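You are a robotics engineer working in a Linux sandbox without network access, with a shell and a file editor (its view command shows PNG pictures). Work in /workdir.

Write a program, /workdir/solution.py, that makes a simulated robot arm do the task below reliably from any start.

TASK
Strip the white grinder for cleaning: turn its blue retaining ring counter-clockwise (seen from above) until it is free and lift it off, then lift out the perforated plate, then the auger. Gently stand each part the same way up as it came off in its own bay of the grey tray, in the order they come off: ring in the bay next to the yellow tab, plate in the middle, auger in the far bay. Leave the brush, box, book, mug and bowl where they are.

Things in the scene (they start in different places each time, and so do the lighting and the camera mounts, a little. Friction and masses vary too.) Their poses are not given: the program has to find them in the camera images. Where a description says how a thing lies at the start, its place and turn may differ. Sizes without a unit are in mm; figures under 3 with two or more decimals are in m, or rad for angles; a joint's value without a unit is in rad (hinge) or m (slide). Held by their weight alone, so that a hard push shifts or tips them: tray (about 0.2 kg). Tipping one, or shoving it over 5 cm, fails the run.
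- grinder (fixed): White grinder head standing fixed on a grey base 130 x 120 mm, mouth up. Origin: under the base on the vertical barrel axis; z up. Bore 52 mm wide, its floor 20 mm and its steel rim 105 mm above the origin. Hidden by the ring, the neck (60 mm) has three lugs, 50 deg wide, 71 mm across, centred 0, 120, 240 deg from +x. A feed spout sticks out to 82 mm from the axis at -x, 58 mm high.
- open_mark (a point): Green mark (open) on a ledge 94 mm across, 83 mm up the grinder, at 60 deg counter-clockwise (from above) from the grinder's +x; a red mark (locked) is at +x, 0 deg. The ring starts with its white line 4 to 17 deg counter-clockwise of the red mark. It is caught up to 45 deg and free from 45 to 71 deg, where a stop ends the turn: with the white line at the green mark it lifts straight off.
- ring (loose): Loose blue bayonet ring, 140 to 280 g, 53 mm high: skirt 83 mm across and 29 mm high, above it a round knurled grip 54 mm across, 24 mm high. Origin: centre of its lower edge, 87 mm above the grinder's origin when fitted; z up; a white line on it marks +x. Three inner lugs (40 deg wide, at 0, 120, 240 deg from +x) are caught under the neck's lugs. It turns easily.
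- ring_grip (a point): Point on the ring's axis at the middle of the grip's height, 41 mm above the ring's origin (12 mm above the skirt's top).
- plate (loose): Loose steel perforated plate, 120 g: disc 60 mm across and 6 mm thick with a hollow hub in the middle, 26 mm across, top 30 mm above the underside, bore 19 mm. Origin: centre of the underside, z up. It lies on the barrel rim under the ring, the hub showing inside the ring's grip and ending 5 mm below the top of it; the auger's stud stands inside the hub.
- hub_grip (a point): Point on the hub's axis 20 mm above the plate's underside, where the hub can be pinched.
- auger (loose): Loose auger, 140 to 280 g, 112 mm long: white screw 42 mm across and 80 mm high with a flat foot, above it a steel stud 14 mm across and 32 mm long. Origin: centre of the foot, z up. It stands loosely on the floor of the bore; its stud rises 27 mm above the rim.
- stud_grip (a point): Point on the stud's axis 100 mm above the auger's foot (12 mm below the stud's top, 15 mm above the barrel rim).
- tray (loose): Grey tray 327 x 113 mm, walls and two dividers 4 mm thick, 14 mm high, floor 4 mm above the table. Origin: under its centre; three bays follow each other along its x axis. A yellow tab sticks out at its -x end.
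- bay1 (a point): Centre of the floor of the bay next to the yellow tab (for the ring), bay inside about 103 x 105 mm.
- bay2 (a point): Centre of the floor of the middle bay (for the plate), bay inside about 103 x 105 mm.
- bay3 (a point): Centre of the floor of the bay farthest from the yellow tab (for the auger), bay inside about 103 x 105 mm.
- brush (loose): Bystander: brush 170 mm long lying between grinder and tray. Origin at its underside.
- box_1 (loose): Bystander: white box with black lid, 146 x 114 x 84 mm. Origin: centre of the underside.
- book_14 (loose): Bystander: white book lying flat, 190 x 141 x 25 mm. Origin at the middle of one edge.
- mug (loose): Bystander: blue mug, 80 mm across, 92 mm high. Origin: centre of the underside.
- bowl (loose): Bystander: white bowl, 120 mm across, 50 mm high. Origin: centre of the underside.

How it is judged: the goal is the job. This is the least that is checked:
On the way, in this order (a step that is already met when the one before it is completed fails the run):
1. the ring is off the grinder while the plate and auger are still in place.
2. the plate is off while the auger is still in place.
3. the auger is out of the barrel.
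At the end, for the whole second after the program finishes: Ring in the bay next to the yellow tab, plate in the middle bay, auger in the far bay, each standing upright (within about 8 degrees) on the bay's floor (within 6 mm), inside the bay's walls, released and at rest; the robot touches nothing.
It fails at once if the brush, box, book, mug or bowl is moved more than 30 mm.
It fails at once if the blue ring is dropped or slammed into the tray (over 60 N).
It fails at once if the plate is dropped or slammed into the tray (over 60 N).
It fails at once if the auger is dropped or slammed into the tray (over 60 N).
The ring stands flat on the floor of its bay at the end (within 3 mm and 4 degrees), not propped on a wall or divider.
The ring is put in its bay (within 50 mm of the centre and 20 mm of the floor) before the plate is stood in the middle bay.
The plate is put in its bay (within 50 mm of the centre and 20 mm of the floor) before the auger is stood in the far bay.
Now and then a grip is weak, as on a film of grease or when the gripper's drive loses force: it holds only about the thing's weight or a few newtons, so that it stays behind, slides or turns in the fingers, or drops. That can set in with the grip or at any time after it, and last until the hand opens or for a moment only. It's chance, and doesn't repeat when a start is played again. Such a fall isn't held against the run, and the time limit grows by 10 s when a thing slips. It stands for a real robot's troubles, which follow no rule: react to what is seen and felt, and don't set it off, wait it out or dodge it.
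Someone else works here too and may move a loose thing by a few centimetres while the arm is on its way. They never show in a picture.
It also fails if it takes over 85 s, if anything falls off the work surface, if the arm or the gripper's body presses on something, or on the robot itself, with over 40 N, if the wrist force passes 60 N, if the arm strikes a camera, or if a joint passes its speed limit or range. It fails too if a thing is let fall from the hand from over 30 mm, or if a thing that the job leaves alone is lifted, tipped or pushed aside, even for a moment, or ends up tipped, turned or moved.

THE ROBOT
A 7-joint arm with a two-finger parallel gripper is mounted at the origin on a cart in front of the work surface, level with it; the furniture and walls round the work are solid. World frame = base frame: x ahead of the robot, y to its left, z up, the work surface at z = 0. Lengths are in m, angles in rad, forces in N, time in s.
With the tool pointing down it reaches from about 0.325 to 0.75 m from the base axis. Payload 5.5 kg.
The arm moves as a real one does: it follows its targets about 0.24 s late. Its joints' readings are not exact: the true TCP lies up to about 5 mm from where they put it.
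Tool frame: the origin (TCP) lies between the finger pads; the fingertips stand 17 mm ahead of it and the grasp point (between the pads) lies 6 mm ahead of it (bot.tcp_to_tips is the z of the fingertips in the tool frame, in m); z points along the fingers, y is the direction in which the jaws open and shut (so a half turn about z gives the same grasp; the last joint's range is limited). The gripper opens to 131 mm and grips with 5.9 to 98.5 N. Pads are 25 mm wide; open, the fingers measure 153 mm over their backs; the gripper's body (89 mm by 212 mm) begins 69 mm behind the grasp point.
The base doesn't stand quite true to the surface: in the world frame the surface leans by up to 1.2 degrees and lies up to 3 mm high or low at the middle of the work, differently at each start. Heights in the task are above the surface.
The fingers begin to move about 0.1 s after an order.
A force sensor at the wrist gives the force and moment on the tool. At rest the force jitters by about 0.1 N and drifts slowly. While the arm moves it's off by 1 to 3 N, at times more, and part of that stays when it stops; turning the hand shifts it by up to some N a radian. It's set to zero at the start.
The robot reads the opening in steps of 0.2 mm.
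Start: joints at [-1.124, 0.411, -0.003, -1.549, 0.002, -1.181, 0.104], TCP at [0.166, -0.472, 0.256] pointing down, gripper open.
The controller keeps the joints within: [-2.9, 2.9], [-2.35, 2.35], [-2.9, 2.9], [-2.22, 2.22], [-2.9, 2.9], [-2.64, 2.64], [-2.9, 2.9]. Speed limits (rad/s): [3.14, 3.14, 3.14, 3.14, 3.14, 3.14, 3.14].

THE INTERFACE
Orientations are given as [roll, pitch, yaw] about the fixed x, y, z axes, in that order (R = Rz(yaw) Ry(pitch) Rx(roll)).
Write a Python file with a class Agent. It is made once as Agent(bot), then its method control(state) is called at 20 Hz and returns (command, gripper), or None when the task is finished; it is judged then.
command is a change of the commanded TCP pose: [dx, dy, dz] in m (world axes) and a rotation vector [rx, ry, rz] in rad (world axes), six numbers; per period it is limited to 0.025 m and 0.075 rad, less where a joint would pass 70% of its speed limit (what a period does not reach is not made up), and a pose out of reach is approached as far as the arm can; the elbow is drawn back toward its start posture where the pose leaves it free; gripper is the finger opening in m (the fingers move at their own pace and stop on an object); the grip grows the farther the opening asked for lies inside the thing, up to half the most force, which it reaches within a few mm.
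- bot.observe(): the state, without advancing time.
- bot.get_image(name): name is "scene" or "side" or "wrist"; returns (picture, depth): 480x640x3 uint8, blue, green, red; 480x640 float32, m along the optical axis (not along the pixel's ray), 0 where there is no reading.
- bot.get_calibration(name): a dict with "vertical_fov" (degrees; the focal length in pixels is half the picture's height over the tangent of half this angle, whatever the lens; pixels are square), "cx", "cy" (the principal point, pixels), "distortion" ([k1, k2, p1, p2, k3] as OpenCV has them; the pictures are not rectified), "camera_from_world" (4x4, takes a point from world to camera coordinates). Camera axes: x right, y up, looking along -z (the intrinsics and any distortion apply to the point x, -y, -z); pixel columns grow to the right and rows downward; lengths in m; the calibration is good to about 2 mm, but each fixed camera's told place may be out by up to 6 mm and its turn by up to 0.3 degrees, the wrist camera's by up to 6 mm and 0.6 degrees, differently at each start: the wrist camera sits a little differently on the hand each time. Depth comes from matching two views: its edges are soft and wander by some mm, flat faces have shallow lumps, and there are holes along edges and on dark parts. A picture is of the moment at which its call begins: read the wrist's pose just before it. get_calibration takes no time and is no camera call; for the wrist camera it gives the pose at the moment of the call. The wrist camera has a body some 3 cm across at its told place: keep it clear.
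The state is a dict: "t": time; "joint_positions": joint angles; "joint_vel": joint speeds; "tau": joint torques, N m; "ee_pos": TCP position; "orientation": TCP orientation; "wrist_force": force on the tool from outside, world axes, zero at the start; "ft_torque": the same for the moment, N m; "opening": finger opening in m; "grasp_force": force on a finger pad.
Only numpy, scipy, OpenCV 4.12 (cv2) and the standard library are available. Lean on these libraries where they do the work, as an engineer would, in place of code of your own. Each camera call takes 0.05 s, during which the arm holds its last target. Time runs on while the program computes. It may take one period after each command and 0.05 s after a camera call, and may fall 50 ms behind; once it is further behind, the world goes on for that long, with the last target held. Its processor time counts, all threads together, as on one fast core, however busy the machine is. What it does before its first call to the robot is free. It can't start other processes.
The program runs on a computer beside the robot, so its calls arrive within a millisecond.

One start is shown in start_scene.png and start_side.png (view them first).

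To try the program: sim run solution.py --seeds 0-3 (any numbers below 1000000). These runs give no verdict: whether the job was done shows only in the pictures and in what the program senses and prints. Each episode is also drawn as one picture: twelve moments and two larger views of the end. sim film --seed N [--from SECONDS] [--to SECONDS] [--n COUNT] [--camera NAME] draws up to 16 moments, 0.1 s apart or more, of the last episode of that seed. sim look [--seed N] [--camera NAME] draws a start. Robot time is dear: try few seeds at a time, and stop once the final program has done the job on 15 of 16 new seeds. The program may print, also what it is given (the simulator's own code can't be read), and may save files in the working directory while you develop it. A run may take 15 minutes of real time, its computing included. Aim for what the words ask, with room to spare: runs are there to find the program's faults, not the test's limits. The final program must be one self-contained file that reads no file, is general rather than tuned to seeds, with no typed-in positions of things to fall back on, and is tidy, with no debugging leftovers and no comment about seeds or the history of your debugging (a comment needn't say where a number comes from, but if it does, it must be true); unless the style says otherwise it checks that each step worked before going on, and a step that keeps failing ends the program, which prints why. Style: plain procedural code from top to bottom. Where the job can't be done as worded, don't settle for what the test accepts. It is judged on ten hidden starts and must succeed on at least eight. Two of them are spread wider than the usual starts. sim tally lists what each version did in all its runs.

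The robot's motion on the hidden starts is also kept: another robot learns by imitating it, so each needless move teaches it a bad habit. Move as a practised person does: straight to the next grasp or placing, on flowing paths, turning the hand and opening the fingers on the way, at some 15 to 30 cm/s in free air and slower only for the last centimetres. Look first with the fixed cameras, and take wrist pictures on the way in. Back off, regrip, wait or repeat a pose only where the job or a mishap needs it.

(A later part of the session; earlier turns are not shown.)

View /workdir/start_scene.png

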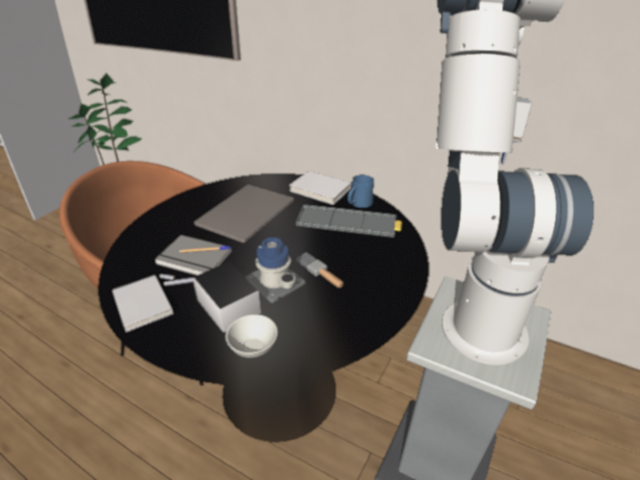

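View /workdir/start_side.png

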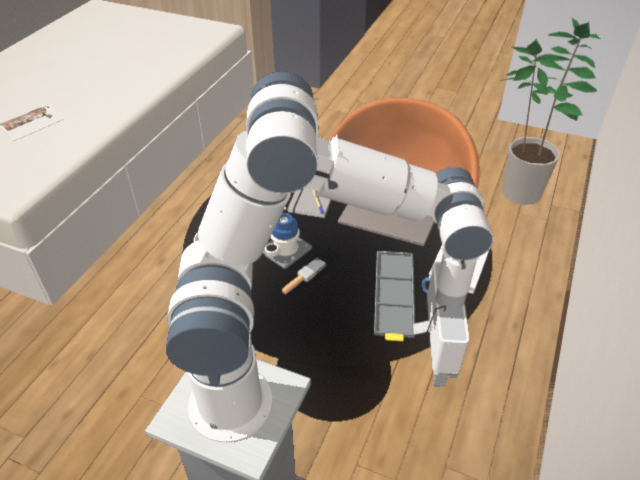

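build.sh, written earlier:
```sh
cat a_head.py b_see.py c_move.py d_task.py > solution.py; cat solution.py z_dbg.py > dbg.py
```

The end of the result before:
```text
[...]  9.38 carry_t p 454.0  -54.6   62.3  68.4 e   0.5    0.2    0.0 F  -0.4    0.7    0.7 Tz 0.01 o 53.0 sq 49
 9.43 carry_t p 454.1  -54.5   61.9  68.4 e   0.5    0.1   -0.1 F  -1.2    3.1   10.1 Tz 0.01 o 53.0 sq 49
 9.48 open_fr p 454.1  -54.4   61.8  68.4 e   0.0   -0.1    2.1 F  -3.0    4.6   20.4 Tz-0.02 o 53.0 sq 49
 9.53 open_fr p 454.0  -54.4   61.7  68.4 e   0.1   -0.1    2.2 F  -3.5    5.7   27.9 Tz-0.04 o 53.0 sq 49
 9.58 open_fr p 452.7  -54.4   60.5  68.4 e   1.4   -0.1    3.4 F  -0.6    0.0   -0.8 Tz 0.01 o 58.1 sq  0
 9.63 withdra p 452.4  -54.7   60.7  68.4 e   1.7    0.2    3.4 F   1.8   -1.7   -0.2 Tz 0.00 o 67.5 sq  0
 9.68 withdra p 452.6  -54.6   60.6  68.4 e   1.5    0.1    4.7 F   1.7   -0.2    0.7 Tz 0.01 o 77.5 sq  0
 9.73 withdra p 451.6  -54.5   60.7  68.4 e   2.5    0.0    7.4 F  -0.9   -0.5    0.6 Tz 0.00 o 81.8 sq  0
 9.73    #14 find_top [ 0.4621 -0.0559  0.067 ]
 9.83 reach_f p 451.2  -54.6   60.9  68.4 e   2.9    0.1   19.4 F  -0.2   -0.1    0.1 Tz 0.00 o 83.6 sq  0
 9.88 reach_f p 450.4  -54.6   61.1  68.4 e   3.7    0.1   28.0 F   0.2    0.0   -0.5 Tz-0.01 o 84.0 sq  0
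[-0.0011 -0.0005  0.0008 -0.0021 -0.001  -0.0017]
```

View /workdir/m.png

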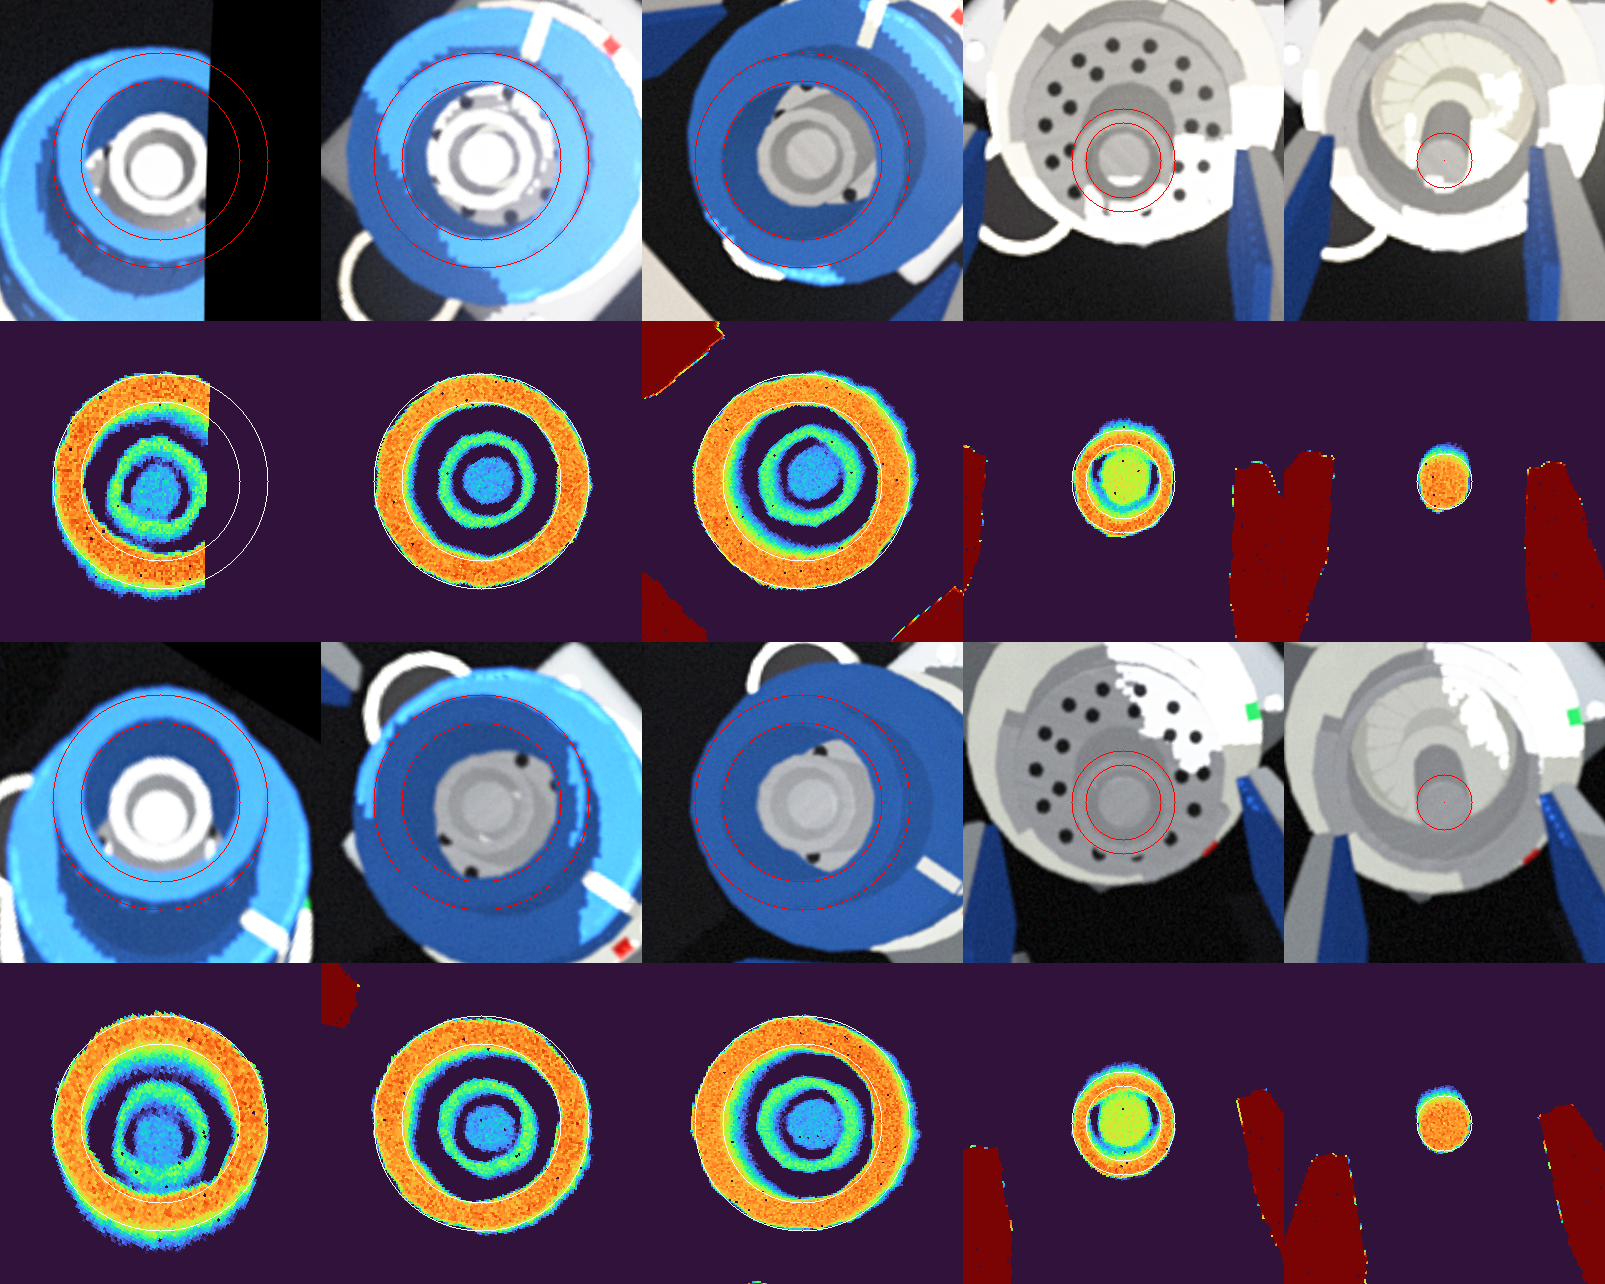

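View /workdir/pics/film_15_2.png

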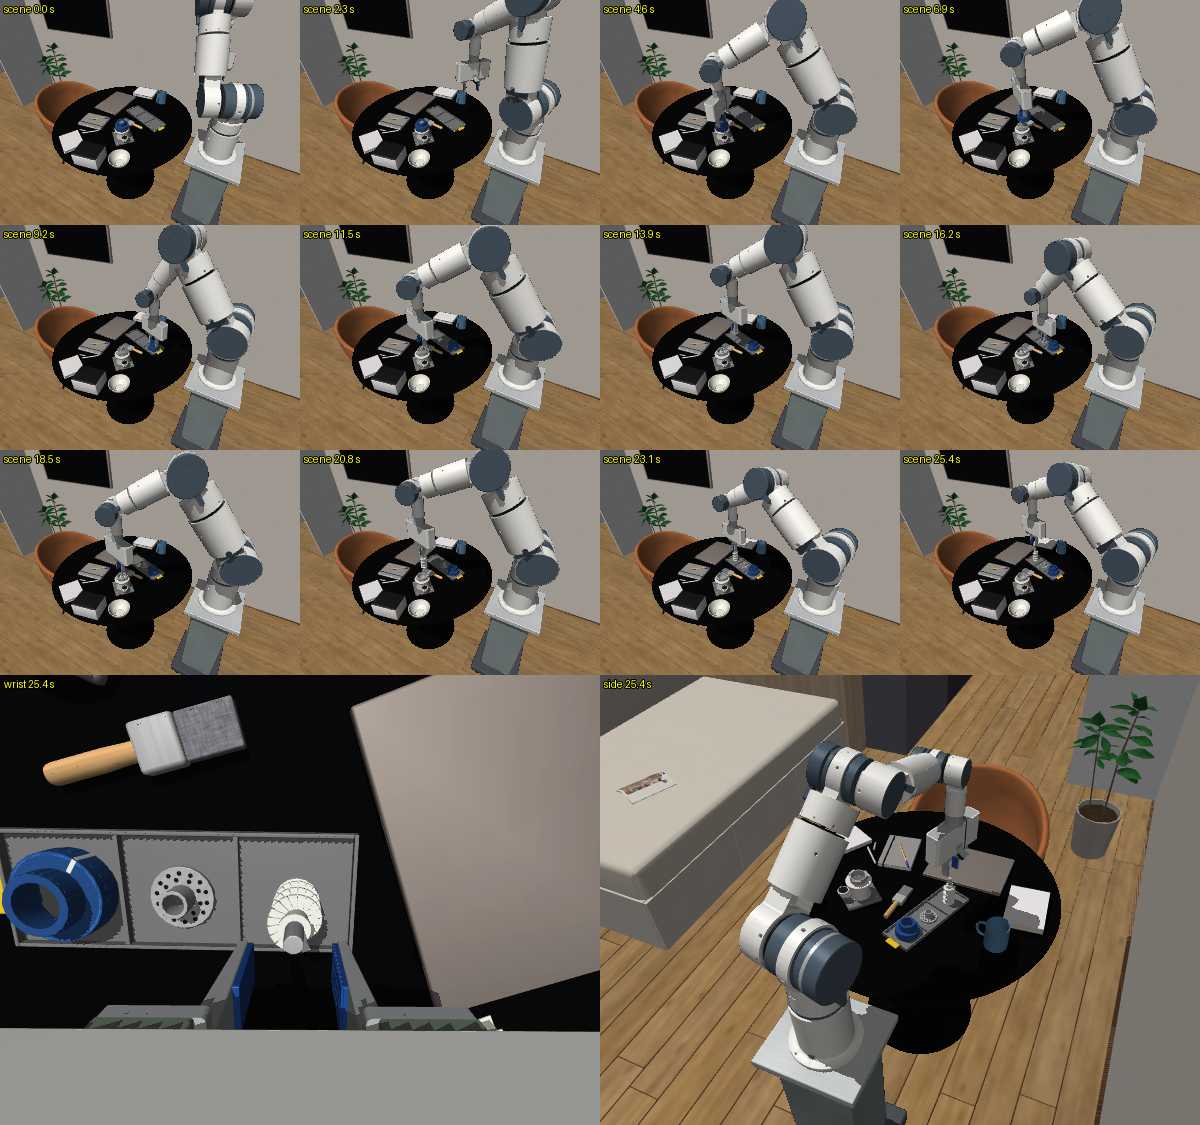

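```bash
cd /workdir; cat > t4.py <<'E'
from ld import *
import sys
L,P,r=load(sys.argv[1]); out=[]
for i in map(int,sys.argv[2:]):
    w=pic(r,*P[i]); im=w.image.copy()
    for e in L['ev']:
        if e[1]==i and e[2]=='find_tray' and e[3]: drawtray(w,e[3],im)
        if e[1]==i and e[2]=='find_top' and e[3] is not None: cv2.circle(im,tuple(proj(w,e[3])[0].astype(int)),3,(0,255,0),-1)
    cv2.putText(im,f"#{i} {P[i][1]['t']:.2f}",(5,470),0,.7,(0,255,255),2); out.append(im)
while len(out)%2: out.append(out[0]*0)
cv2.imwrite('m.png',np.vstack([np.hstack(out[i:i+2]) for i in range(0,len(out),2)]))
E
python3 t4.py r_551_170 11 12 13 14 18 20
```

View /workdir/m.png

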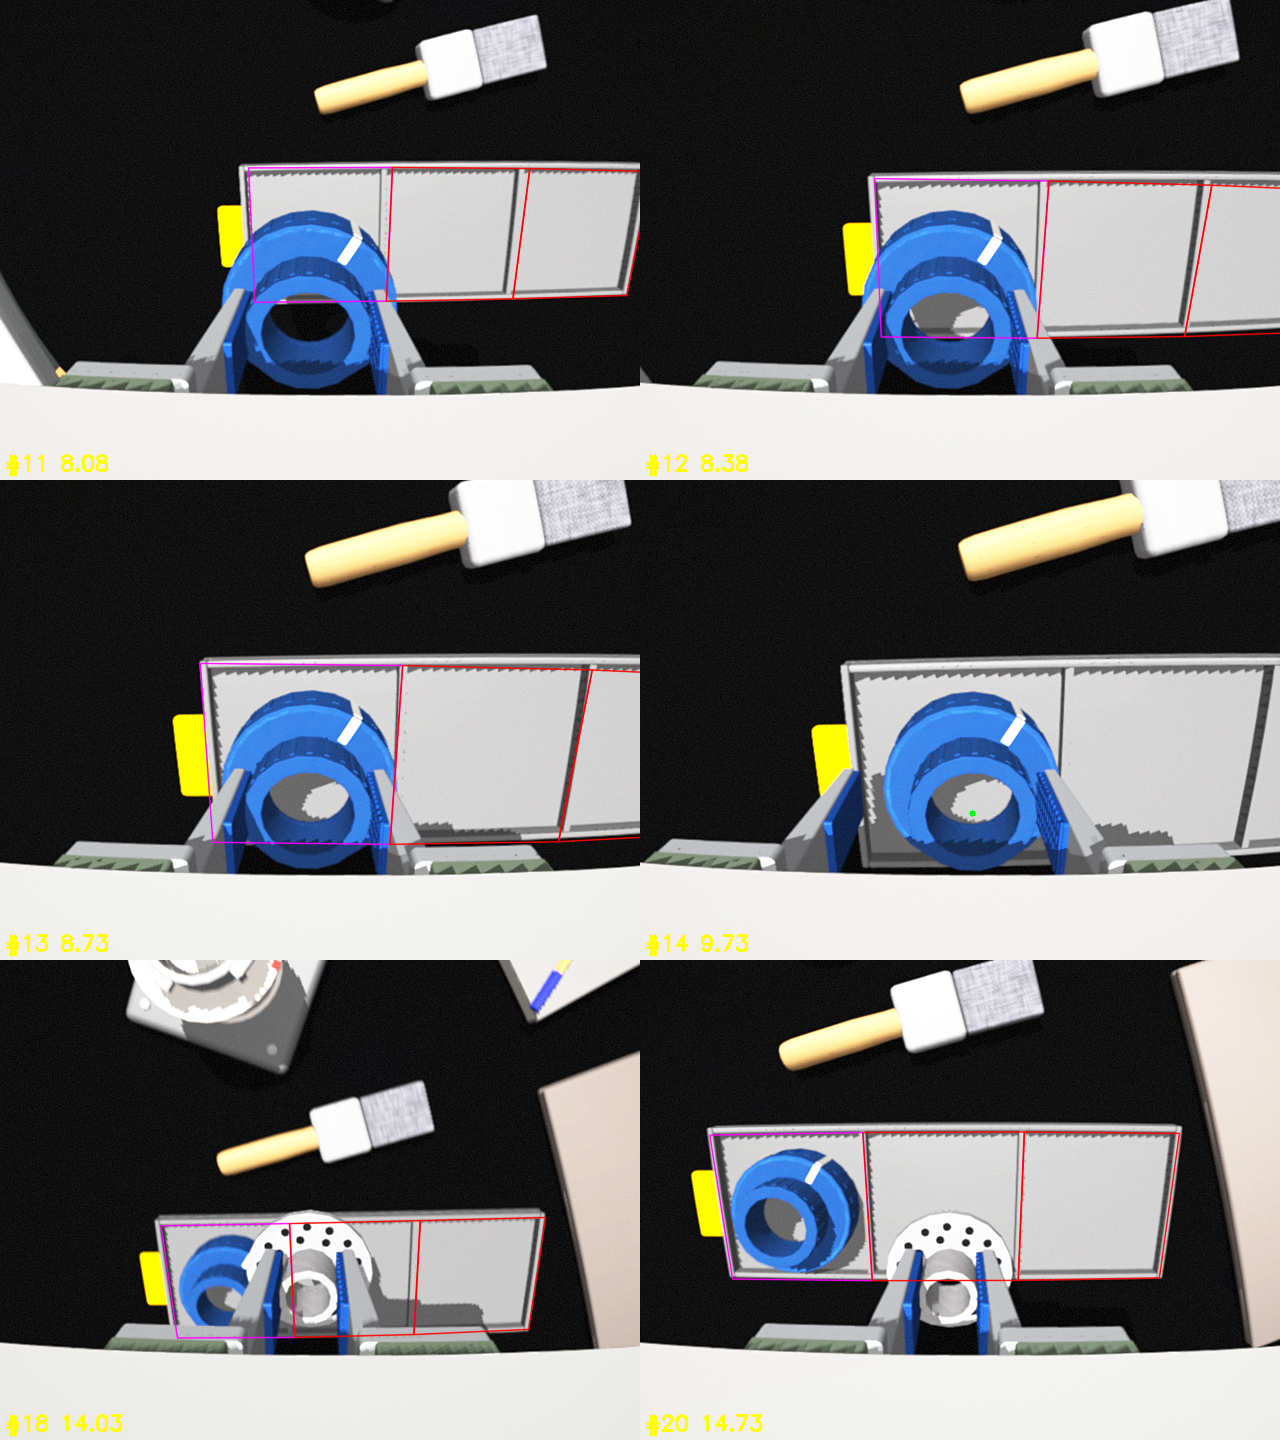

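```bash
cd /workdir; rm a_head.py.bak 2>/dev/null; python3 - <<'E'
s=open('a_head.py').read()
a=s.index("# The parts:"); b=s.index("TRAY_LENGTH, ")
s=s[:a]+'''# Each part is a round body with a narrower stub on top (width, bore, stub length), of which the
# fingers take the upper "bite". Its underside is at "seat" in the grinder and free above "clear".
RING = Record(name="ring", bay=0, radius=0.0415, height=0.053, width=0.054, bore=0.040, stub=0.024,
              bite=0.017, seat=0.087, clear=0.135)
PLATE = Record(name="plate", bay=1, radius=0.030, height=0.030, width=0.026, bore=0.019, stub=0.024,
               bite=0.020, seat=0.105, clear=0.132)
AUGER = Record(name="auger", bay=2, radius=0.021, height=0.112, width=0.014, bore=0.0, stub=0.032,
               bite=0.021, seat=0.020, clear=0.105)
PARTS = (RING, PLATE, AUGER)

'''+s[b:]
s=s.replace("from scipy.spatial.transform","from scipy.optimize import least_squares\nfrom scipy.spatial import cKDTree\nfrom scipy.spatial.transform")
s=s.replace("LEDGE_HEIGHT, SKIRT_TOP = 0.083, 0.116","LEDGE_HEIGHT, RIM_HEIGHT, SKIRT_TOP = 0.083, 0.105, 0.116")
a=s.index("# Motion.")
s=s[:a]+'''# Motion.
PERIOD = 0.05
ARM_DELAY, ARM_SMOOTHING = 0.13, 0.125
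TRAVEL_SPEED, LIFT_SPEED, CLOSE_SPEED, LANDING_SPEED, TOUCH_SPEED = 0.25, 0.20, 0.08, 0.05, 0.009
METRES_PER_RADIAN = 0.22
INNER_REACH, OUTER_REACH, WRIST_RANGE = 0.335, 0.78, 2.7
SEARCH_HEIGHT = 0.24
LOOK_INTERVAL = 0.3

# Gripping and checking.
SQUEEZE, CLEARANCE = 0.008, 0.030
TOUCH_FORCE, JAM_FORCE, STOP_TORQUE = 3.0, 20.0, 1.5
TRAY_MATCH = 0.25
TRIES = 4

'''
open('a_head.py','w').write(s)

s=open('b_see.py').read()
s=s.replace("guess[2]) < 0.015)]","guess[2]) < 0.02)]")
s=s.replace("return Record(xy=np.array(centre), z=0.0, yaw=np.arctan2(ahead[1], ahead[0]))",
 "mark = np.arctan2(ahead[1], ahead[0]) + OPEN_ANGLE\n    return Record(xy=np.array(centre), z=0.0, mark=mark, mark_seen=False, line=None, touched=False)")
s=s.replace('"""Rough place and turn of the grinder from the fixed cameras, or None."""','"""Rough place of the grinder, and the open mark\'s bearing going by the spout; or None."""')
s+='''
def raised_points(view, lowest):
    """The points of a picture that stand on the table above a height, without the hand."""
    points = view.points[::2, ::2] if view.name == "wrist" else view.points
    depth = ((points - view.eye) @ view.axes[:, 2]).astype(np.float32)
    jump = cv2.morphologyEx(np.nan_to_num(depth), cv2.MORPH_GRADIENT, np.ones((2, 2), np.uint8))
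    points = points[(points[..., 2] > lowest) & (points[..., 2] < 0.18) & (jump < 0.012)]
    points = points[(np.hypot(*points[:, :2].T) > 0.2) & (np.hypot(*points[:, :2].T) < 1.0)]
    return points[~is_hand(view, points)]


def find_stray(view, world, part, near):
    """The points of the heap nearest to a place that was not there at the start, or None."""
    ground = world.grinder.z if view.name == "wrist" else 0.0
    points = raised_points(view, ground + TRAY_RIM + 0.005)
    above = points - [0, 0, ground]
    radius = np.hypot(*(points[:, :2] - world.grinder.xy).T)
    known = cKDTree(world.clutter).query(above, distance_upper_bound=0.012)[0] < np.inf
    known |= (radius < 0.05) & (above[:, 2] < RIM_HEIGHT + 0.003)
    for other in PARTS[part.bay + 1:]:
        known |= (radius < other.width / 2 + 0.005) & (above[:, 2] < other.seat + other.height + 0.003)
    for other in PARTS[:part.bay]:
        apart = points - bay_centre(world.tray, other)
        known |= (np.hypot(*apart[:, :2].T) < other.radius + 0.008) & (apart[:, 2] < other.height + 0.004)
    points = points[~known]

    cells = np.clip(((points[:, :2] + 1) / 0.005).astype(int), 0, 399)
    taken = np.zeros((400, 400), np.uint8)
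    taken[tuple(cells.T)] = 1
    count, labels = cv2.connectedComponents(cv2.dilate(taken, np.ones((2, 2), np.uint8)))
    heaps = [points[labels[tuple(cells.T)] == label] for label in range(1, count)]
    least = 80 if view.name == "wrist" else 25
    heaps = [heap for heap in heaps if len(heap) > least and np.ptp(heap[:, :2], axis=0).max() < 0.16
             and np.percentile(heap[:, 2], 80) > ground + 0.025]
    return min(heaps, key=lambda heap: np.linalg.norm(heap[:, :2].mean(0) - near), default=None)


def distance_to_part(points, part, top, axis):
    """Signed distance of the points from the part's body and stub, taken as solid."""
    down = (top - points) @ axis
    out = np.linalg.norm(points - top + down[:, None] * axis, axis=1)
    distances = []
    for radius, start in ((part.width / 2, 0), (part.radius, part.stub)):
        gaps = np.array([out - radius, np.maximum(start - down, down - part.height)])
        distances.append(np.linalg.norm(np.maximum(gaps, 0), axis=0) + np.minimum(gaps.max(0), 0))
    return np.minimum(*distances)


def fit_part(view, part, heap):
    """Centre of the top face and axis of the part that best explains a heap, or None."""
    points = view.points[::2, ::2].reshape(-1, 3)
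    if part is PLATE:
        centre = heap.mean(0)
        points = points[(np.linalg.norm(points - centre, axis=1) < 0.036) & (points[:, 2] < heap[:, 2].min())]
        heap = np.vstack([heap, points[np.hypot(*(points - centre)[:, :2].T) < 0.025]])
    points = heap[::max(1, len(heap) // 400)].astype(float)

    def misfit(guess):
        length = np.linalg.norm(guess[3:])
        distance = distance_to_part(points, part, guess[:3], guess[3:] / length)
        return np.r_[np.where(distance < 0, 0.4, 1) * distance, 0.01 * (length - 1)]

    highest = np.r_[np.median(heap[heap[:, 2] > heap[:, 2].max() - 0.006, :2], axis=0), heap[:, 2].max()]
    starts = [np.r_[highest, 0, 0, 1], np.r_[highest - [0, 0, part.height], 0, 0, -1]]
    for angle in np.arange(6) * np.pi / 3:
        axis = np.r_[heading(angle), 0]
        starts.append(np.r_[heap.mean(0) + axis * part.height / 2 - [0, 0, part.radius / 2], axis])
    best = min((least_squares(misfit, start, loss="soft_l1", f_scale=0.001, max_nfev=30,
                              x_scale=[0.03] * 3 + [1] * 3) for start in starts), key=lambda fit: fit.cost)
    if np.percentile(abs(best.fun), 75) > 0.003:
        return None
    return best.x[:3], best.x[3:] / np.linalg.norm(best.x[3:])

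'''
open('b_see.py','w').write(s)

s=open('c_move.py').read()
s=s.replace("pitch=None, at=None","tilt=None, at=None").replace("(4, pitch)","(slice(3, 5), tilt)")
s=s.replace("    robot.squeeze = state[\"grasp_force\"]\n","")
s=s.replace("def comply(robot, free_force, axes","def comply(robot, axes").replace("(robot.force - free_force)","(robot.force - robot.free_force)")
a=s.index("def wrist_yaw"); b=s.index("def yaw_for_tray")
s=s[:a]+'''def follow(robot, until):
    """Follow the plan until a time. Stops and returns False if the hand runs into something."""
    free_force = robot.force
    while robot.time < until:
        yield from step(robot)
        if np.linalg.norm(robot.force - free_force) > JAM_FORCE / 2:
            halt(robot, where_it_is=True)
            return False
    return True


def allowed_yaws(xy, spare=0.0):
    """The yaws that the last joint allows at xy, with an angle to spare counter-clockwise."""
    return np.arctan2(xy[1], xy[0]) + np.arange(-WRIST_RANGE, WRIST_RANGE - spare, 0.02)


'''+s[b:]
open('c_move.py','w').write(s)
E
cat > d_task.py <<'E'

# ---------------------------------------------------------------- taking a part off the grinder

class GiveUp(Exception):
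    """The job can't go on; the message says why."""


def seated_top(grinder, part):
    return np.r_[grinder.xy, grinder.z + part.seat + part.height]


def grasp_height(part, top):
    return top[2] - part.bite + TIPS


def holding(robot, part):
    return robot.opening > part.width - SQUEEZE / 2


def yaw_for_ring(world):
    """A yaw with the white line in the wrist camera's view, ending the turn in line with the tray."""
    grinder = world.grinder
    turn = 0.75 if grinder.line is None else wrap(grinder.mark - grinder.line)
    yaws = allowed_yaws(grinder.xy, max(turn, 0) + 0.1)
    hidden = np.maximum(abs(wrap(yaws - grinder.mark + turn)) - 0.45, 0)
    askew = abs(wrap(2 * (yaws + turn - world.tray.yaw) + np.pi))
    return yaws[np.argmin(10 * hidden + askew)]


def look_at_ring(grinder, view):
    """Update the bearings of the white line and the open mark from a wrist picture."""
    grinder.line, mark = find_ring_angles(view, grinder)
    if mark is not None:
        grinder.mark, grinder.mark_seen = mark, True


def reach_for(robot, world, part):
    """Fly to a part on the grinder and lower the open fingers round it. Returns its top, or None."""
    grinder = world.grinder
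    top = seated_top(grinder, part)
    hover = top[2] + TIPS + 0.022
    if planned(robot)[2] < hover:
        move(robot, LIFT_SPEED, z=hover)
    while remaining(robot)[2] > 0.075:
        yield from step(robot)

    yaw = np.clip(planned(robot)[5], *allowed_yaws(top)[[0, -1]])
    if part is RING:
        yaw = yaw_for_ring(world)
    robot.grip = part.width + CLEARANCE
    arrival = move(robot, TRAVEL_SPEED, xy=top[:2], yaw=yaw, tilt=(0, 0))
    fall_time = (planned(robot)[2] - hover) / LIFT_SPEED + 0.25
    move(robot, LIFT_SPEED, z=hover, at=max(robot.time, arrival - fall_time))

    # The descent waits for a sighting unless the grinder has already been seen from close by.
    known = grinder.touched and part is not RING
    seen, lowered, next_look = False, None, arrival - (0.1 if known else 0.7)
    while seen or robot.time < arrival + 1.0:
        if robot.time >= next_look and (not seen or robot.pose[2] - TIPS > top[2] - 0.002):
            view = take_picture(robot, "wrist")
            next_look = robot.time + LOOK_INTERVAL
            found = find_top(view, part, top, 0.012 if seen or known else 0.025)
            if found is not None and grinder.touched and abs(found[2] - seated_top(grinder, part)[2]) > 0.005:
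                break
            if found is not None:
                if not grinder.touched:
                    grinder.xy, grinder.z = found[:2], found[2] - part.seat - part.height
                if part is RING:
                    look_at_ring(grinder, view)
                    if grinder.line is not None and 0.25 < abs(yaw_for_ring(world) - yaw) < 2.5:
                        yaw = yaw_for_ring(world)
                move(robot, TRAVEL_SPEED, xy=found[:2], z=planned(robot)[2] + found[2] - top[2], yaw=yaw)
                seen, top = True, found

        left, error = remaining(robot), abs(robot.pose - planned(robot))
        if not lowered and (seen or known) and np.hypot(*left[:2]) < 0.006 and abs(left[2]) < 0.015:
            lowered = move(robot, CLOSE_SPEED, z=grasp_height(part, top))
        elif lowered and seen:
            there = np.hypot(*error[:2]) < 0.002 and error[2] < 0.004 and error[5] < 0.05
            if there or (robot.time > lowered + 0.8 and error[:3].max() < 0.005):
                return top
            if robot.time > lowered + 3.0:
                break
        yield from step(robot)
        if robot.force[2] > JAM_FORCE / 2:
            break
    halt(robot, where_it_is=True)
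    return None


def close_on(robot, part):
    """Close the fingers, letting the hand centre itself. Returns whether the part is between them."""
    robot.grip, robot.free_force = part.width - SQUEEZE, robot.force
    deadline, before = robot.time + 1.0, np.inf
    while robot.time < deadline:
        yield from comply(robot)
        if robot.opening < part.width + 0.003 and abs(robot.opening - before) < 0.0003:
            break
        before = robot.opening
    return holding(robot, part) and robot.opening < part.width + 0.004


def open_from(robot, part):
    """Open the fingers until they are clear of the part."""
    robot.grip = part.width + CLEARANCE
    deadline = robot.time + 1.5
    while robot.opening < part.width + 0.003:
        if robot.time > deadline:
            raise GiveUp("the fingers do not open")
        yield from step(robot, touching=True)


def unlock_ring(robot, world):
    """Turn the gripped ring until its line is seen at the open mark. Returns whether it is."""
    grinder = world.grinder
    for _ in range(TRIES):
        if grinder.line is None or not grinder.mark_seen:
            return False
        if abs(wrap(grinder.mark - grinder.line)) < 0.07:
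            return True
        goal = planned(robot)[5] + wrap(grinder.mark - grinder.line)
        free_torque = robot.torque[2]
        deadline = move(robot, 0.7 * TRAVEL_SPEED, yaw=goal) + 0.6
        while abs(goal - robot.pose[5]) > 0.05 and robot.time < deadline:
            yield from comply(robot)
            if abs(robot.torque[2] - free_torque) > STOP_TORQUE:
                halt(robot)
                robot.origin[5] = goal = robot.pose[5]
        look_at_ring(grinder, take_picture(robot, "wrist"))
        if grinder.line is not None and abs(wrap(grinder.mark - grinder.line)) < 0.14:
            return True

        print("ring: it did not follow the turn, regripping")
        yield from open_from(robot, RING)
        height = grasp_height(RING, seated_top(grinder, RING))
        end = move(robot, TRAVEL_SPEED, xy=grinder.xy, z=height, yaw=yaw_for_ring(world))
        if not (yield from follow(robot, end + 0.2)):
            return False
        look_at_ring(grinder, take_picture(robot, "wrist"))
        if not (yield from close_on(robot, RING)):
            return False
    return False


def lift(robot, part, height):
    """Raise the gripped part until it is nearly at a TCP height. Returns whether it comes along."""
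    start = robot.pose[2]
    move(robot, LIFT_SPEED, z=height)
    while remaining(robot)[2] > 0.016 and holding(robot, part):
        yield from comply(robot, axes=(1, 1, 0))
        if robot.free_force[2] - robot.force[2] > JAM_FORCE:
            halt(robot, where_it_is=True)
            end = move(robot, LANDING_SPEED, z=start + 0.002)
            while robot.time < end:
                yield from comply(robot)
            return False
    return holding(robot, part)


def take_off_grinder(robot, world, part):
    """Take a part off the grinder. Returns how far its underside hangs below the TCP, or None."""
    top = yield from reach_for(robot, world, part)
    if top is None:
        if not world.grinder.touched:
            raise GiveUp("the fingers could not be brought round the ring")
        print(f"{part.name}: it is not in its place on the grinder")
        return None
    world.grinder.touched = True
    if not (yield from close_on(robot, part)):
        print(f"{part.name}: it is not between the fingers")
        return None
    if part is RING and not (yield from unlock_ring(robot, world)):
        print("ring: its white line is not seen at the open mark")
        return None
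    hang = robot.pose[2] - top[2] + part.height
    if not (yield from lift(robot, part, world.grinder.z + part.clear + hang + 0.026)):
        print(f"{part.name}: it did not come up with the hand")
        return None
    return hang


# ---------------------------------------------------------------- standing it in the tray

def carry_to_bay(robot, world, part, hang):
    """Carry the part to its bay, watching the tray, until it touches down. Returns whether it has."""
    bay = bay_centre(world.tray, part)
    upright_hand = abs(planned(robot)[4]) < 0.1
    arrival = move(robot, TRAVEL_SPEED, xy=bay[:2], yaw=yaw_for_tray(robot, world.tray))
    next_look, seen, bumps = arrival - 0.6, False, 0
    aim, landed = None, None    # the height over the floor that the underside is bound for
    robot.free_force = robot.force
    while holding(robot, part):
        above = robot.pose[2] - hang - bay[2]
        if robot.time >= next_look and above > 0.018:
            view = take_picture(robot, "wrist")
            next_look = robot.time + LOOK_INTERVAL
            top = find_top_in_hand(view, part) if upright_hand else None
            hang = hang if top is None else top + part.height
            tray = find_tray(view, world.tray)
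            if tray is not None:
                seen, world.tray, bay = True, tray, bay_centre(tray, part)
            miss = np.linalg.norm(bay[:2] - planned(robot)[:2])
            if landed and miss > 0.007:
                halt(robot)
                aim, landed = 0.025, None
            if miss > 0.003:
                move(robot, TRAVEL_SPEED, xy=bay[:2], yaw=yaw_for_tray(robot, world.tray))
            if aim is not None:
                move(robot, LIFT_SPEED, z=bay[2] + hang + aim)
        if not seen and robot.time > arrival + 0.5:
            world.tray = find_tray(take_picture(robot, "scene"), None)
            if world.tray is None or robot.time > arrival + 4.0:
                raise GiveUp("the tray does not show any more")
            bay = bay_centre(world.tray, part)
            yield from follow(robot, move(robot, TRAVEL_SPEED, xy=bay[:2]))

        left = remaining(robot)
        away = np.linalg.norm(planned(robot, robot.time)[:2] - world.grinder.xy) > part.radius + 0.085
        if seen and aim is None and np.hypot(*left[:2]) < (0.05 if away else 0.008):
            aim = 0.025
            move(robot, LIFT_SPEED, z=bay[2] + hang + aim)
        elif aim is not None and not landed and np.hypot(*left[:2]) < 0.003 and abs(left[2]) < 0.015:
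            aim = -0.005
            slowed = move(robot, LANDING_SPEED, z=bay[2] + hang + 0.005)
            landed = move(robot, TOUCH_SPEED, z=bay[2] + hang + aim, at=slowed - 0.15)

        if above > 0.018:
            robot.free_force = 0.8 * robot.free_force + 0.2 * robot.force
        yield from step(robot, touching=above < 0.012)
        push = robot.force - robot.free_force
        if above < 0.007 and push[2] > TOUCH_FORCE or landed and robot.time > landed + 0.5:
            return holding(robot, part)
        if np.linalg.norm(push) > JAM_FORCE / 2:
            bumps += 1
            if bumps > TRIES:
                raise GiveUp(f"the {part.name} keeps running into something")
            halt(robot, where_it_is=True)
            end = move(robot, LIFT_SPEED, z=robot.pose[2] + 0.03)
            while robot.time < end:
                yield from step(robot, touching=True)
            arrival = next_look = move(robot, TRAVEL_SPEED, xy=bay[:2])
            aim, landed, seen, robot.free_force = None, None, False, robot.force
    return False


def let_go(robot, part):
    """Take the load off the part that has touched down, then open the fingers."""
    halt(robot, where_it_is=True)
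    robot.origin[2] += 0.003
    for count in range(6):
        yield from step(robot, touching=True)
        if count > 0 and robot.force[2] - robot.free_force[2] < 12:
            break
    robot.origin[2] -= 0.001
    yield from open_from(robot, part)


def stands_in_bay(view, tray, part):
    """Whether the part's top face shows level, at the right height and well inside its bay."""
    bay = bay_centre(tray, part)
    top = find_top(view, part, bay + [0, 0, part.height], 0.058 - part.radius)
    if top is None:
        return False
    offset = [(top - bay)[:2] @ heading(tray.yaw + turn) for turn in (0, np.pi / 2)]
    return abs(top[2] - bay[2] - part.height) < 0.003 and np.abs(offset).max() < 0.055 - part.radius


def stand_in_bay(robot, world, part, hang):
    """Stand the held part in its bay and rise off it. Returns whether it is seen standing there."""
    if not (yield from carry_to_bay(robot, world, part, hang)):
        print(f"{part.name}: it slipped out of the fingers")
        return False
    yield from let_go(robot, part)
    if part is AUGER:
        until = move(robot, LIFT_SPEED, z=robot.pose[2] + 0.05) + 0.15
    else:
        move(robot, LIFT_SPEED, z=seated_top(world.grinder, PARTS[part.bay + 1])[2] + TIPS + 0.022)
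        until = robot.time + 0.15
    while robot.time < until:
        yield from step(robot)
    return stands_in_bay(take_picture(robot, "wrist"), world.tray, part)


# ---------------------------------------------------------------- after a mishap

def look_for(robot, world, part):
    """Find a part that got away: "grinder", "bay", or the picture, top and axis of where it lies."""
    halt(robot)
    yield from open_from(robot, part)
    near = robot.pose[:2]
    if np.linalg.norm(near - world.grinder.xy) < 0.06:
        end = move(robot, LIFT_SPEED, xy=world.grinder.xy, z=max(planned(robot)[2], 0.18))
        yield from follow(robot, end)
        top = seated_top(world.grinder, part)
        found = find_top(take_picture(robot, "wrist"), part, top, 0.012)
        if found is not None and abs(found[2] - top[2]) < 0.004:
            return "grinder"

    robot.grip = 0.12
    yield from follow(robot, move(robot, LIFT_SPEED, z=SEARCH_HEIGHT) - 0.2)
    yield from follow(robot, move(robot, LIFT_SPEED, tilt=(0, 0)) + 0.2)
    before = None
    for _ in range(2 * TRIES):
        view = take_picture(robot, "wrist")
        world.tray = find_tray(view, world.tray) or world.tray
        if stands_in_bay(view, world.tray, part):
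            return "bay"
        heap = find_stray(view, world, part, near)
        fit = None if heap is None else fit_part(view, part, heap)
        if fit and before and np.linalg.norm(fit[0] - before[0]) < 0.004:
            return view, *fit
        before = fit
        for name in ("scene", "side"):
            if heap is None:
                heap = find_stray(take_picture(robot, name), world, part, near)
        if heap is None:
            break
        near = heap[:, :2].mean(0)
        if np.hypot(*near) > OUTER_REACH:
            raise GiveUp(f"the {part.name} has fallen out of reach")
        spot = near - 0.03 * heading(robot.pose[5])
        if fit is None or np.linalg.norm(spot - robot.pose[:2]) > 0.06:
            move(robot, TRAVEL_SPEED, xy=spot)
        while np.abs(remaining(robot)).max() > 0.001:
            yield from step(robot)
        yield from follow(robot, robot.time + 0.25)
    raise GiveUp(f"the {part.name} can't be found at rest")


def plan_regrip(robot, world, part, view, top, axis):
    """A free hand pose on the stub of a fallen part, and the pitch that then holds it upright."""
    lean, toward = np.arccos(axis[2]), np.arctan2(axis[1], axis[0])
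    yaws = allowed_yaws(top)
    if lean < 0.7:
        point = top - (part.bite - TIPS) * axis
        options = [(yaw, axis, 0.0) for yaw in sorted(yaws[::8], key=lambda yaw: abs(yaw - robot.pose[5]))]
    elif part is AUGER and lean < 1.9:
        # The hand leans half-way toward the stud, camera uppermost, and later as far the other way.
        point, yaw = top - 0.010 * axis, yaws[np.argmin(abs(wrap(yaws - toward - np.pi)))]
        options = [(yaw, np.r_[np.sin(tilt) * heading(toward), np.cos(tilt)], lean - tilt)
                   for tilt in (lean / 2, lean / 2 - 0.2, lean / 2 + 0.2, lean / 2 - 0.4)]
    else:
        raise GiveUp(f"the {part.name} has fallen over, and its grip can't be reached")

    others = raised_points(view, world.grinder.z + 0.008)
    others = np.vstack([others, world.clutter + [0, 0, world.grinder.z]])
    others = others[distance_to_part(others, part, top, axis) > 0.006]
    for yaw, back, pitch in options:
        ahead, left = back[:2] @ heading(yaw), back[:2] @ heading(yaw + np.pi / 2)
        pose = np.r_[point + (0.007 * back if pitch else 0), -np.arcsin(left), np.arctan2(ahead, back[2]), yaw]
        x, y, z = ((others - pose[:3]) @ tool_axes(pose)).T
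        fingers = (abs(x) < 0.015) & (abs(y) < (part.width + CLEARANCE) / 2 + 0.012) & (z < TIPS)
        body = (abs(x) < 0.05) & (abs(y) < 0.112) & (z < -0.057)
        camera = (x > 0) & (x < 0.115) & (abs(y) < 0.035) & (z < -0.135)
        if np.count_nonzero(fingers | body | camera) < 8:
            return pose, pitch
    raise GiveUp(f"there is no room for the hand round the fallen {part.name}")


def pick_up_fallen(robot, world, part, view, top, axis):
    """Pick up a fallen part and turn it upright. Returns how far it hangs below the TCP, or None."""
    pose, pitch = plan_regrip(robot, world, part, view, top, axis)
    before = pose[:3] - 0.04 * tool_axes(pose)[:, 2]
    robot.grip = part.width + CLEARANCE
    yield from follow(robot, move(robot, LIFT_SPEED, xy=before[:2], tilt=pose[3:5], yaw=pose[5]) - 0.2)
    for speed, goal, wait in ((LIFT_SPEED, before, -0.1), (LANDING_SPEED, pose, 0.35)):
        if not (yield from follow(robot, move(robot, speed, xy=goal[:2], z=goal[2]) + wait)):
            print(f"{part.name}: the hand ran into something on the way down")
            return None
    if not (yield from close_on(robot, part)):
        print(f"{part.name}: it is not between the fingers")
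        return None

    hang = (robot.pose[:3] - top) @ axis + part.height
    passes_grinder = np.linspace(top[:2], bay_centre(world.tray, part)[:2], 20) - world.grinder.xy
    clear = part.clear if np.hypot(*passes_grinder.T).min() < 0.13 else 0.06
    if not (yield from lift(robot, part, max(world.grinder.z + clear + hang, robot.pose[2]) + 0.026)):
        print(f"{part.name}: it did not come up with the hand")
        return None
    end = move(robot, LIFT_SPEED, tilt=(0, pitch))
    while pitch and robot.time < end and holding(robot, part):
        yield from step(robot)
    return hang


# ---------------------------------------------------------------- the job

def survey(bot):
    """Look at the scene from the start pose; returns the robot's and the world's state."""
    robot = Record(bot=bot, rays={}, level=np.eye(3), table_height=0.0, mount_error=np.zeros(3))
    scene = take_picture(robot, "scene")
    level_table(robot, scene)
    side = take_picture(robot, "side")
    robot.mount_error = measure_mount_error(take_picture(robot, "wrist"))
    grinder, tray = find_grinder([scene, side]), find_tray(scene, None) or find_tray(side, None)
    if grinder is None or tray is None:
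        raise GiveUp("the fixed cameras do not show both the grinder and the tray")
    clutter = np.vstack([raised_points(view, TRAY_RIM + 0.002) for view in (scene, side)])
    world = Record(grinder=grinder, tray=tray, clutter=clutter[clutter[:, 2] < RIM_HEIGHT - 0.008])

    state = bot.observe()
    robot.time, robot.pose = state["t"], read_pose(robot, state)
    robot.grip = robot.opening = state["opening"]
    robot.origin, robot.sent, robot.expected = (robot.pose.copy() for _ in range(3))
    robot.strokes, robot.history = [], [(robot.time, robot.sent)]
    robot.offset, robot.free_steps, robot.force = np.zeros(6), 0, np.zeros(3)
    return robot, world


def strip_grinder(bot):
    robot, world = survey(bot)
    for part in PARTS:
        place = "grinder"
        for _ in range(TRIES):
            if place == "grinder":
                hang = yield from take_off_grinder(robot, world, part)
            else:
                hang = yield from pick_up_fallen(robot, world, part, *place)
            if hang is not None and (yield from stand_in_bay(robot, world, part, hang)):
                break
            place = yield from look_for(robot, world, part)
            if place == "bay":
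                break
        else:
            raise GiveUp(f"the {part.name} is not in its bay after {TRIES} tries")
        print(f"{part.name}: stands in its bay at {robot.time:.1f} s")


class Agent:
    def __init__(self, bot):
        self.job = strip_grinder(bot)

    def control(self, state):
        try:
            return next(self.job, None)
        except GiveUp as reason:
            print("Stopped:", reason)
            return None
E
sed -i "s/-{'step','comply','strip_grinder'}/-{'step','comply','strip_grinder','follow'}/; s/n.startswith('measure_')\]/n.startswith('measure_') or n in ('fit_part','plan_regrip','stands_in_bay')]/" z_dbg.py
python3 - <<'E'
s=open('/workdir/show.py').read()
s=s.replace("    rows.append((t+.001","    if n=='find_stray' and o is not None: o=(len(o),o.mean(0))\n    rows.append((t+.001")
open('/workdir/show.py','w').write(s)
E
sh build.sh
cat > t5.py <<'E'
from ld import *
exec(open('solution.py').read())
np.set_printoptions(precision=4,suppress=True)
for n in ('r_548_-119','r_508_170','r_551_170','r_443_-186'):
    L,P,r=load(n)
    me=r.mount_error; r.mount_error=np.zeros(3)
    cl=np.vstack([T(raised_points,pic(r,*P[i]),.016) for i in (0,1)]); r.mount_error=me
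    tops=[e for e in L['ev'] if e[2]=='find_top' and e[3] is not None]
    g=[e[3] for e in tops if e[3][2]>.13][3]
    tray=[e[3] for e in L['ev'] if e[2]=='find_tray' and e[3]][-1]
    W=Record(grinder=Record(xy=g[:2],z=g[2]-.14),tray=tray,clutter=cl[cl[:,2]<.097]); print(len(cl))
    for part,e in zip(PARTS,[e for e in tops if np.linalg.norm(e[3][:2]-g[:2])>.05]):
        w=pic(r,*P[e[1]]); h=T(find_stray,w,W,part,w.pose[:2]); f=None if h is None else T(fit_part,w,part,h)
        print(part.name,e[3],None if h is None else len(h),f,stands_in_bay(w,tray,part))
E
python3 t5.py
```

```text
[raised_points 21ms] [raised_points 19ms] 17396
[find_stray 18ms] [fit_part 193ms] ring [0.3821 0.2271 0.0644] 4568 (array([0.3829, 0.2266, 0.0644]), array([-0.0025, -0.0018,  1.    ])) True
[find_stray 16ms] [fit_part 191ms] plate [0.491  0.2202 0.0415] 571 (array([0.4912, 0.22  , 0.0419]), array([0.0069, 0.014 , 0.9999])) True
[find_stray 15ms] [fit_part 207ms] auger [0.5962 0.2098 0.124 ] 1508 (array([0.5967, 0.2075, 0.1279]), array([0.0136, 0.0352, 0.9993])) True
[raised_points 11ms] [raised_points 13ms] 16265
[find_stray 9ms] [fit_part 121ms] ring [ 0.4141 -0.2631  0.0631] 4608 (array([ 0.4149, -0.2627,  0.063 ]), array([0.0005, 0.0131, 0.9999])) True
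[find_stray 8ms] [fit_part 159ms] plate [ 0.5234 -0.2472  0.0407] 675 (array([ 0.5239, -0.2471,  0.0409]), array([0.0015, 0.0164, 0.9999])) True
[find_stray 7ms] [fit_part 143ms] auger [ 0.6261 -0.2287  0.1233] 1511 (array([ 0.6268, -0.2303,  0.1271]), array([-0.0074,  0.0437,  0.999 ])) True
[raised_points 12ms] [raised_points 13ms] 19394
[find_stray 13ms] [fit_part 186ms] ring [ 0.4621 -0.0559  0.067 ] 4047 (array([ 0.4621, -0.0553,  0.067 ]), array([-0.0083,  0.0077,  0.9999])) True
[find_stray 16ms] [fit_part 242ms] plate [ 0.5579 -0.0962  0.0444] 501 (array([ 0.5576, -0.0964,  0.0447]), array([-0.0092,  0.0143,  0.9999])) True
[find_stray 22ms] [fit_part 197ms] auger [ 0.659  -0.1331  0.1271] 1421 (array([ 0.6588, -0.1348,  0.1312]), array([0.021 , 0.0444, 0.9988])) True
[raised_points 11ms] [raised_points 12ms] 15735
[find_stray 13ms] [fit_part 209ms] ring [0.389  0.1938 0.0572] 4667 (array([0.3899, 0.1928, 0.0571]), array([-0.0013, -0.0082,  1.    ])) True
[find_stray 15ms] [fit_part 189ms] plate [0.4929 0.1621 0.0342] 647 (array([0.493 , 0.1626, 0.0345]), array([0.0047, 0.0028, 1.    ])) True
[find_stray 10ms] [fit_part 262ms] auger [0.5971 0.1329 0.1165] 1599 (array([0.5967, 0.1304, 0.1203]), array([0.0106, 0.0217, 0.9997])) True
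```

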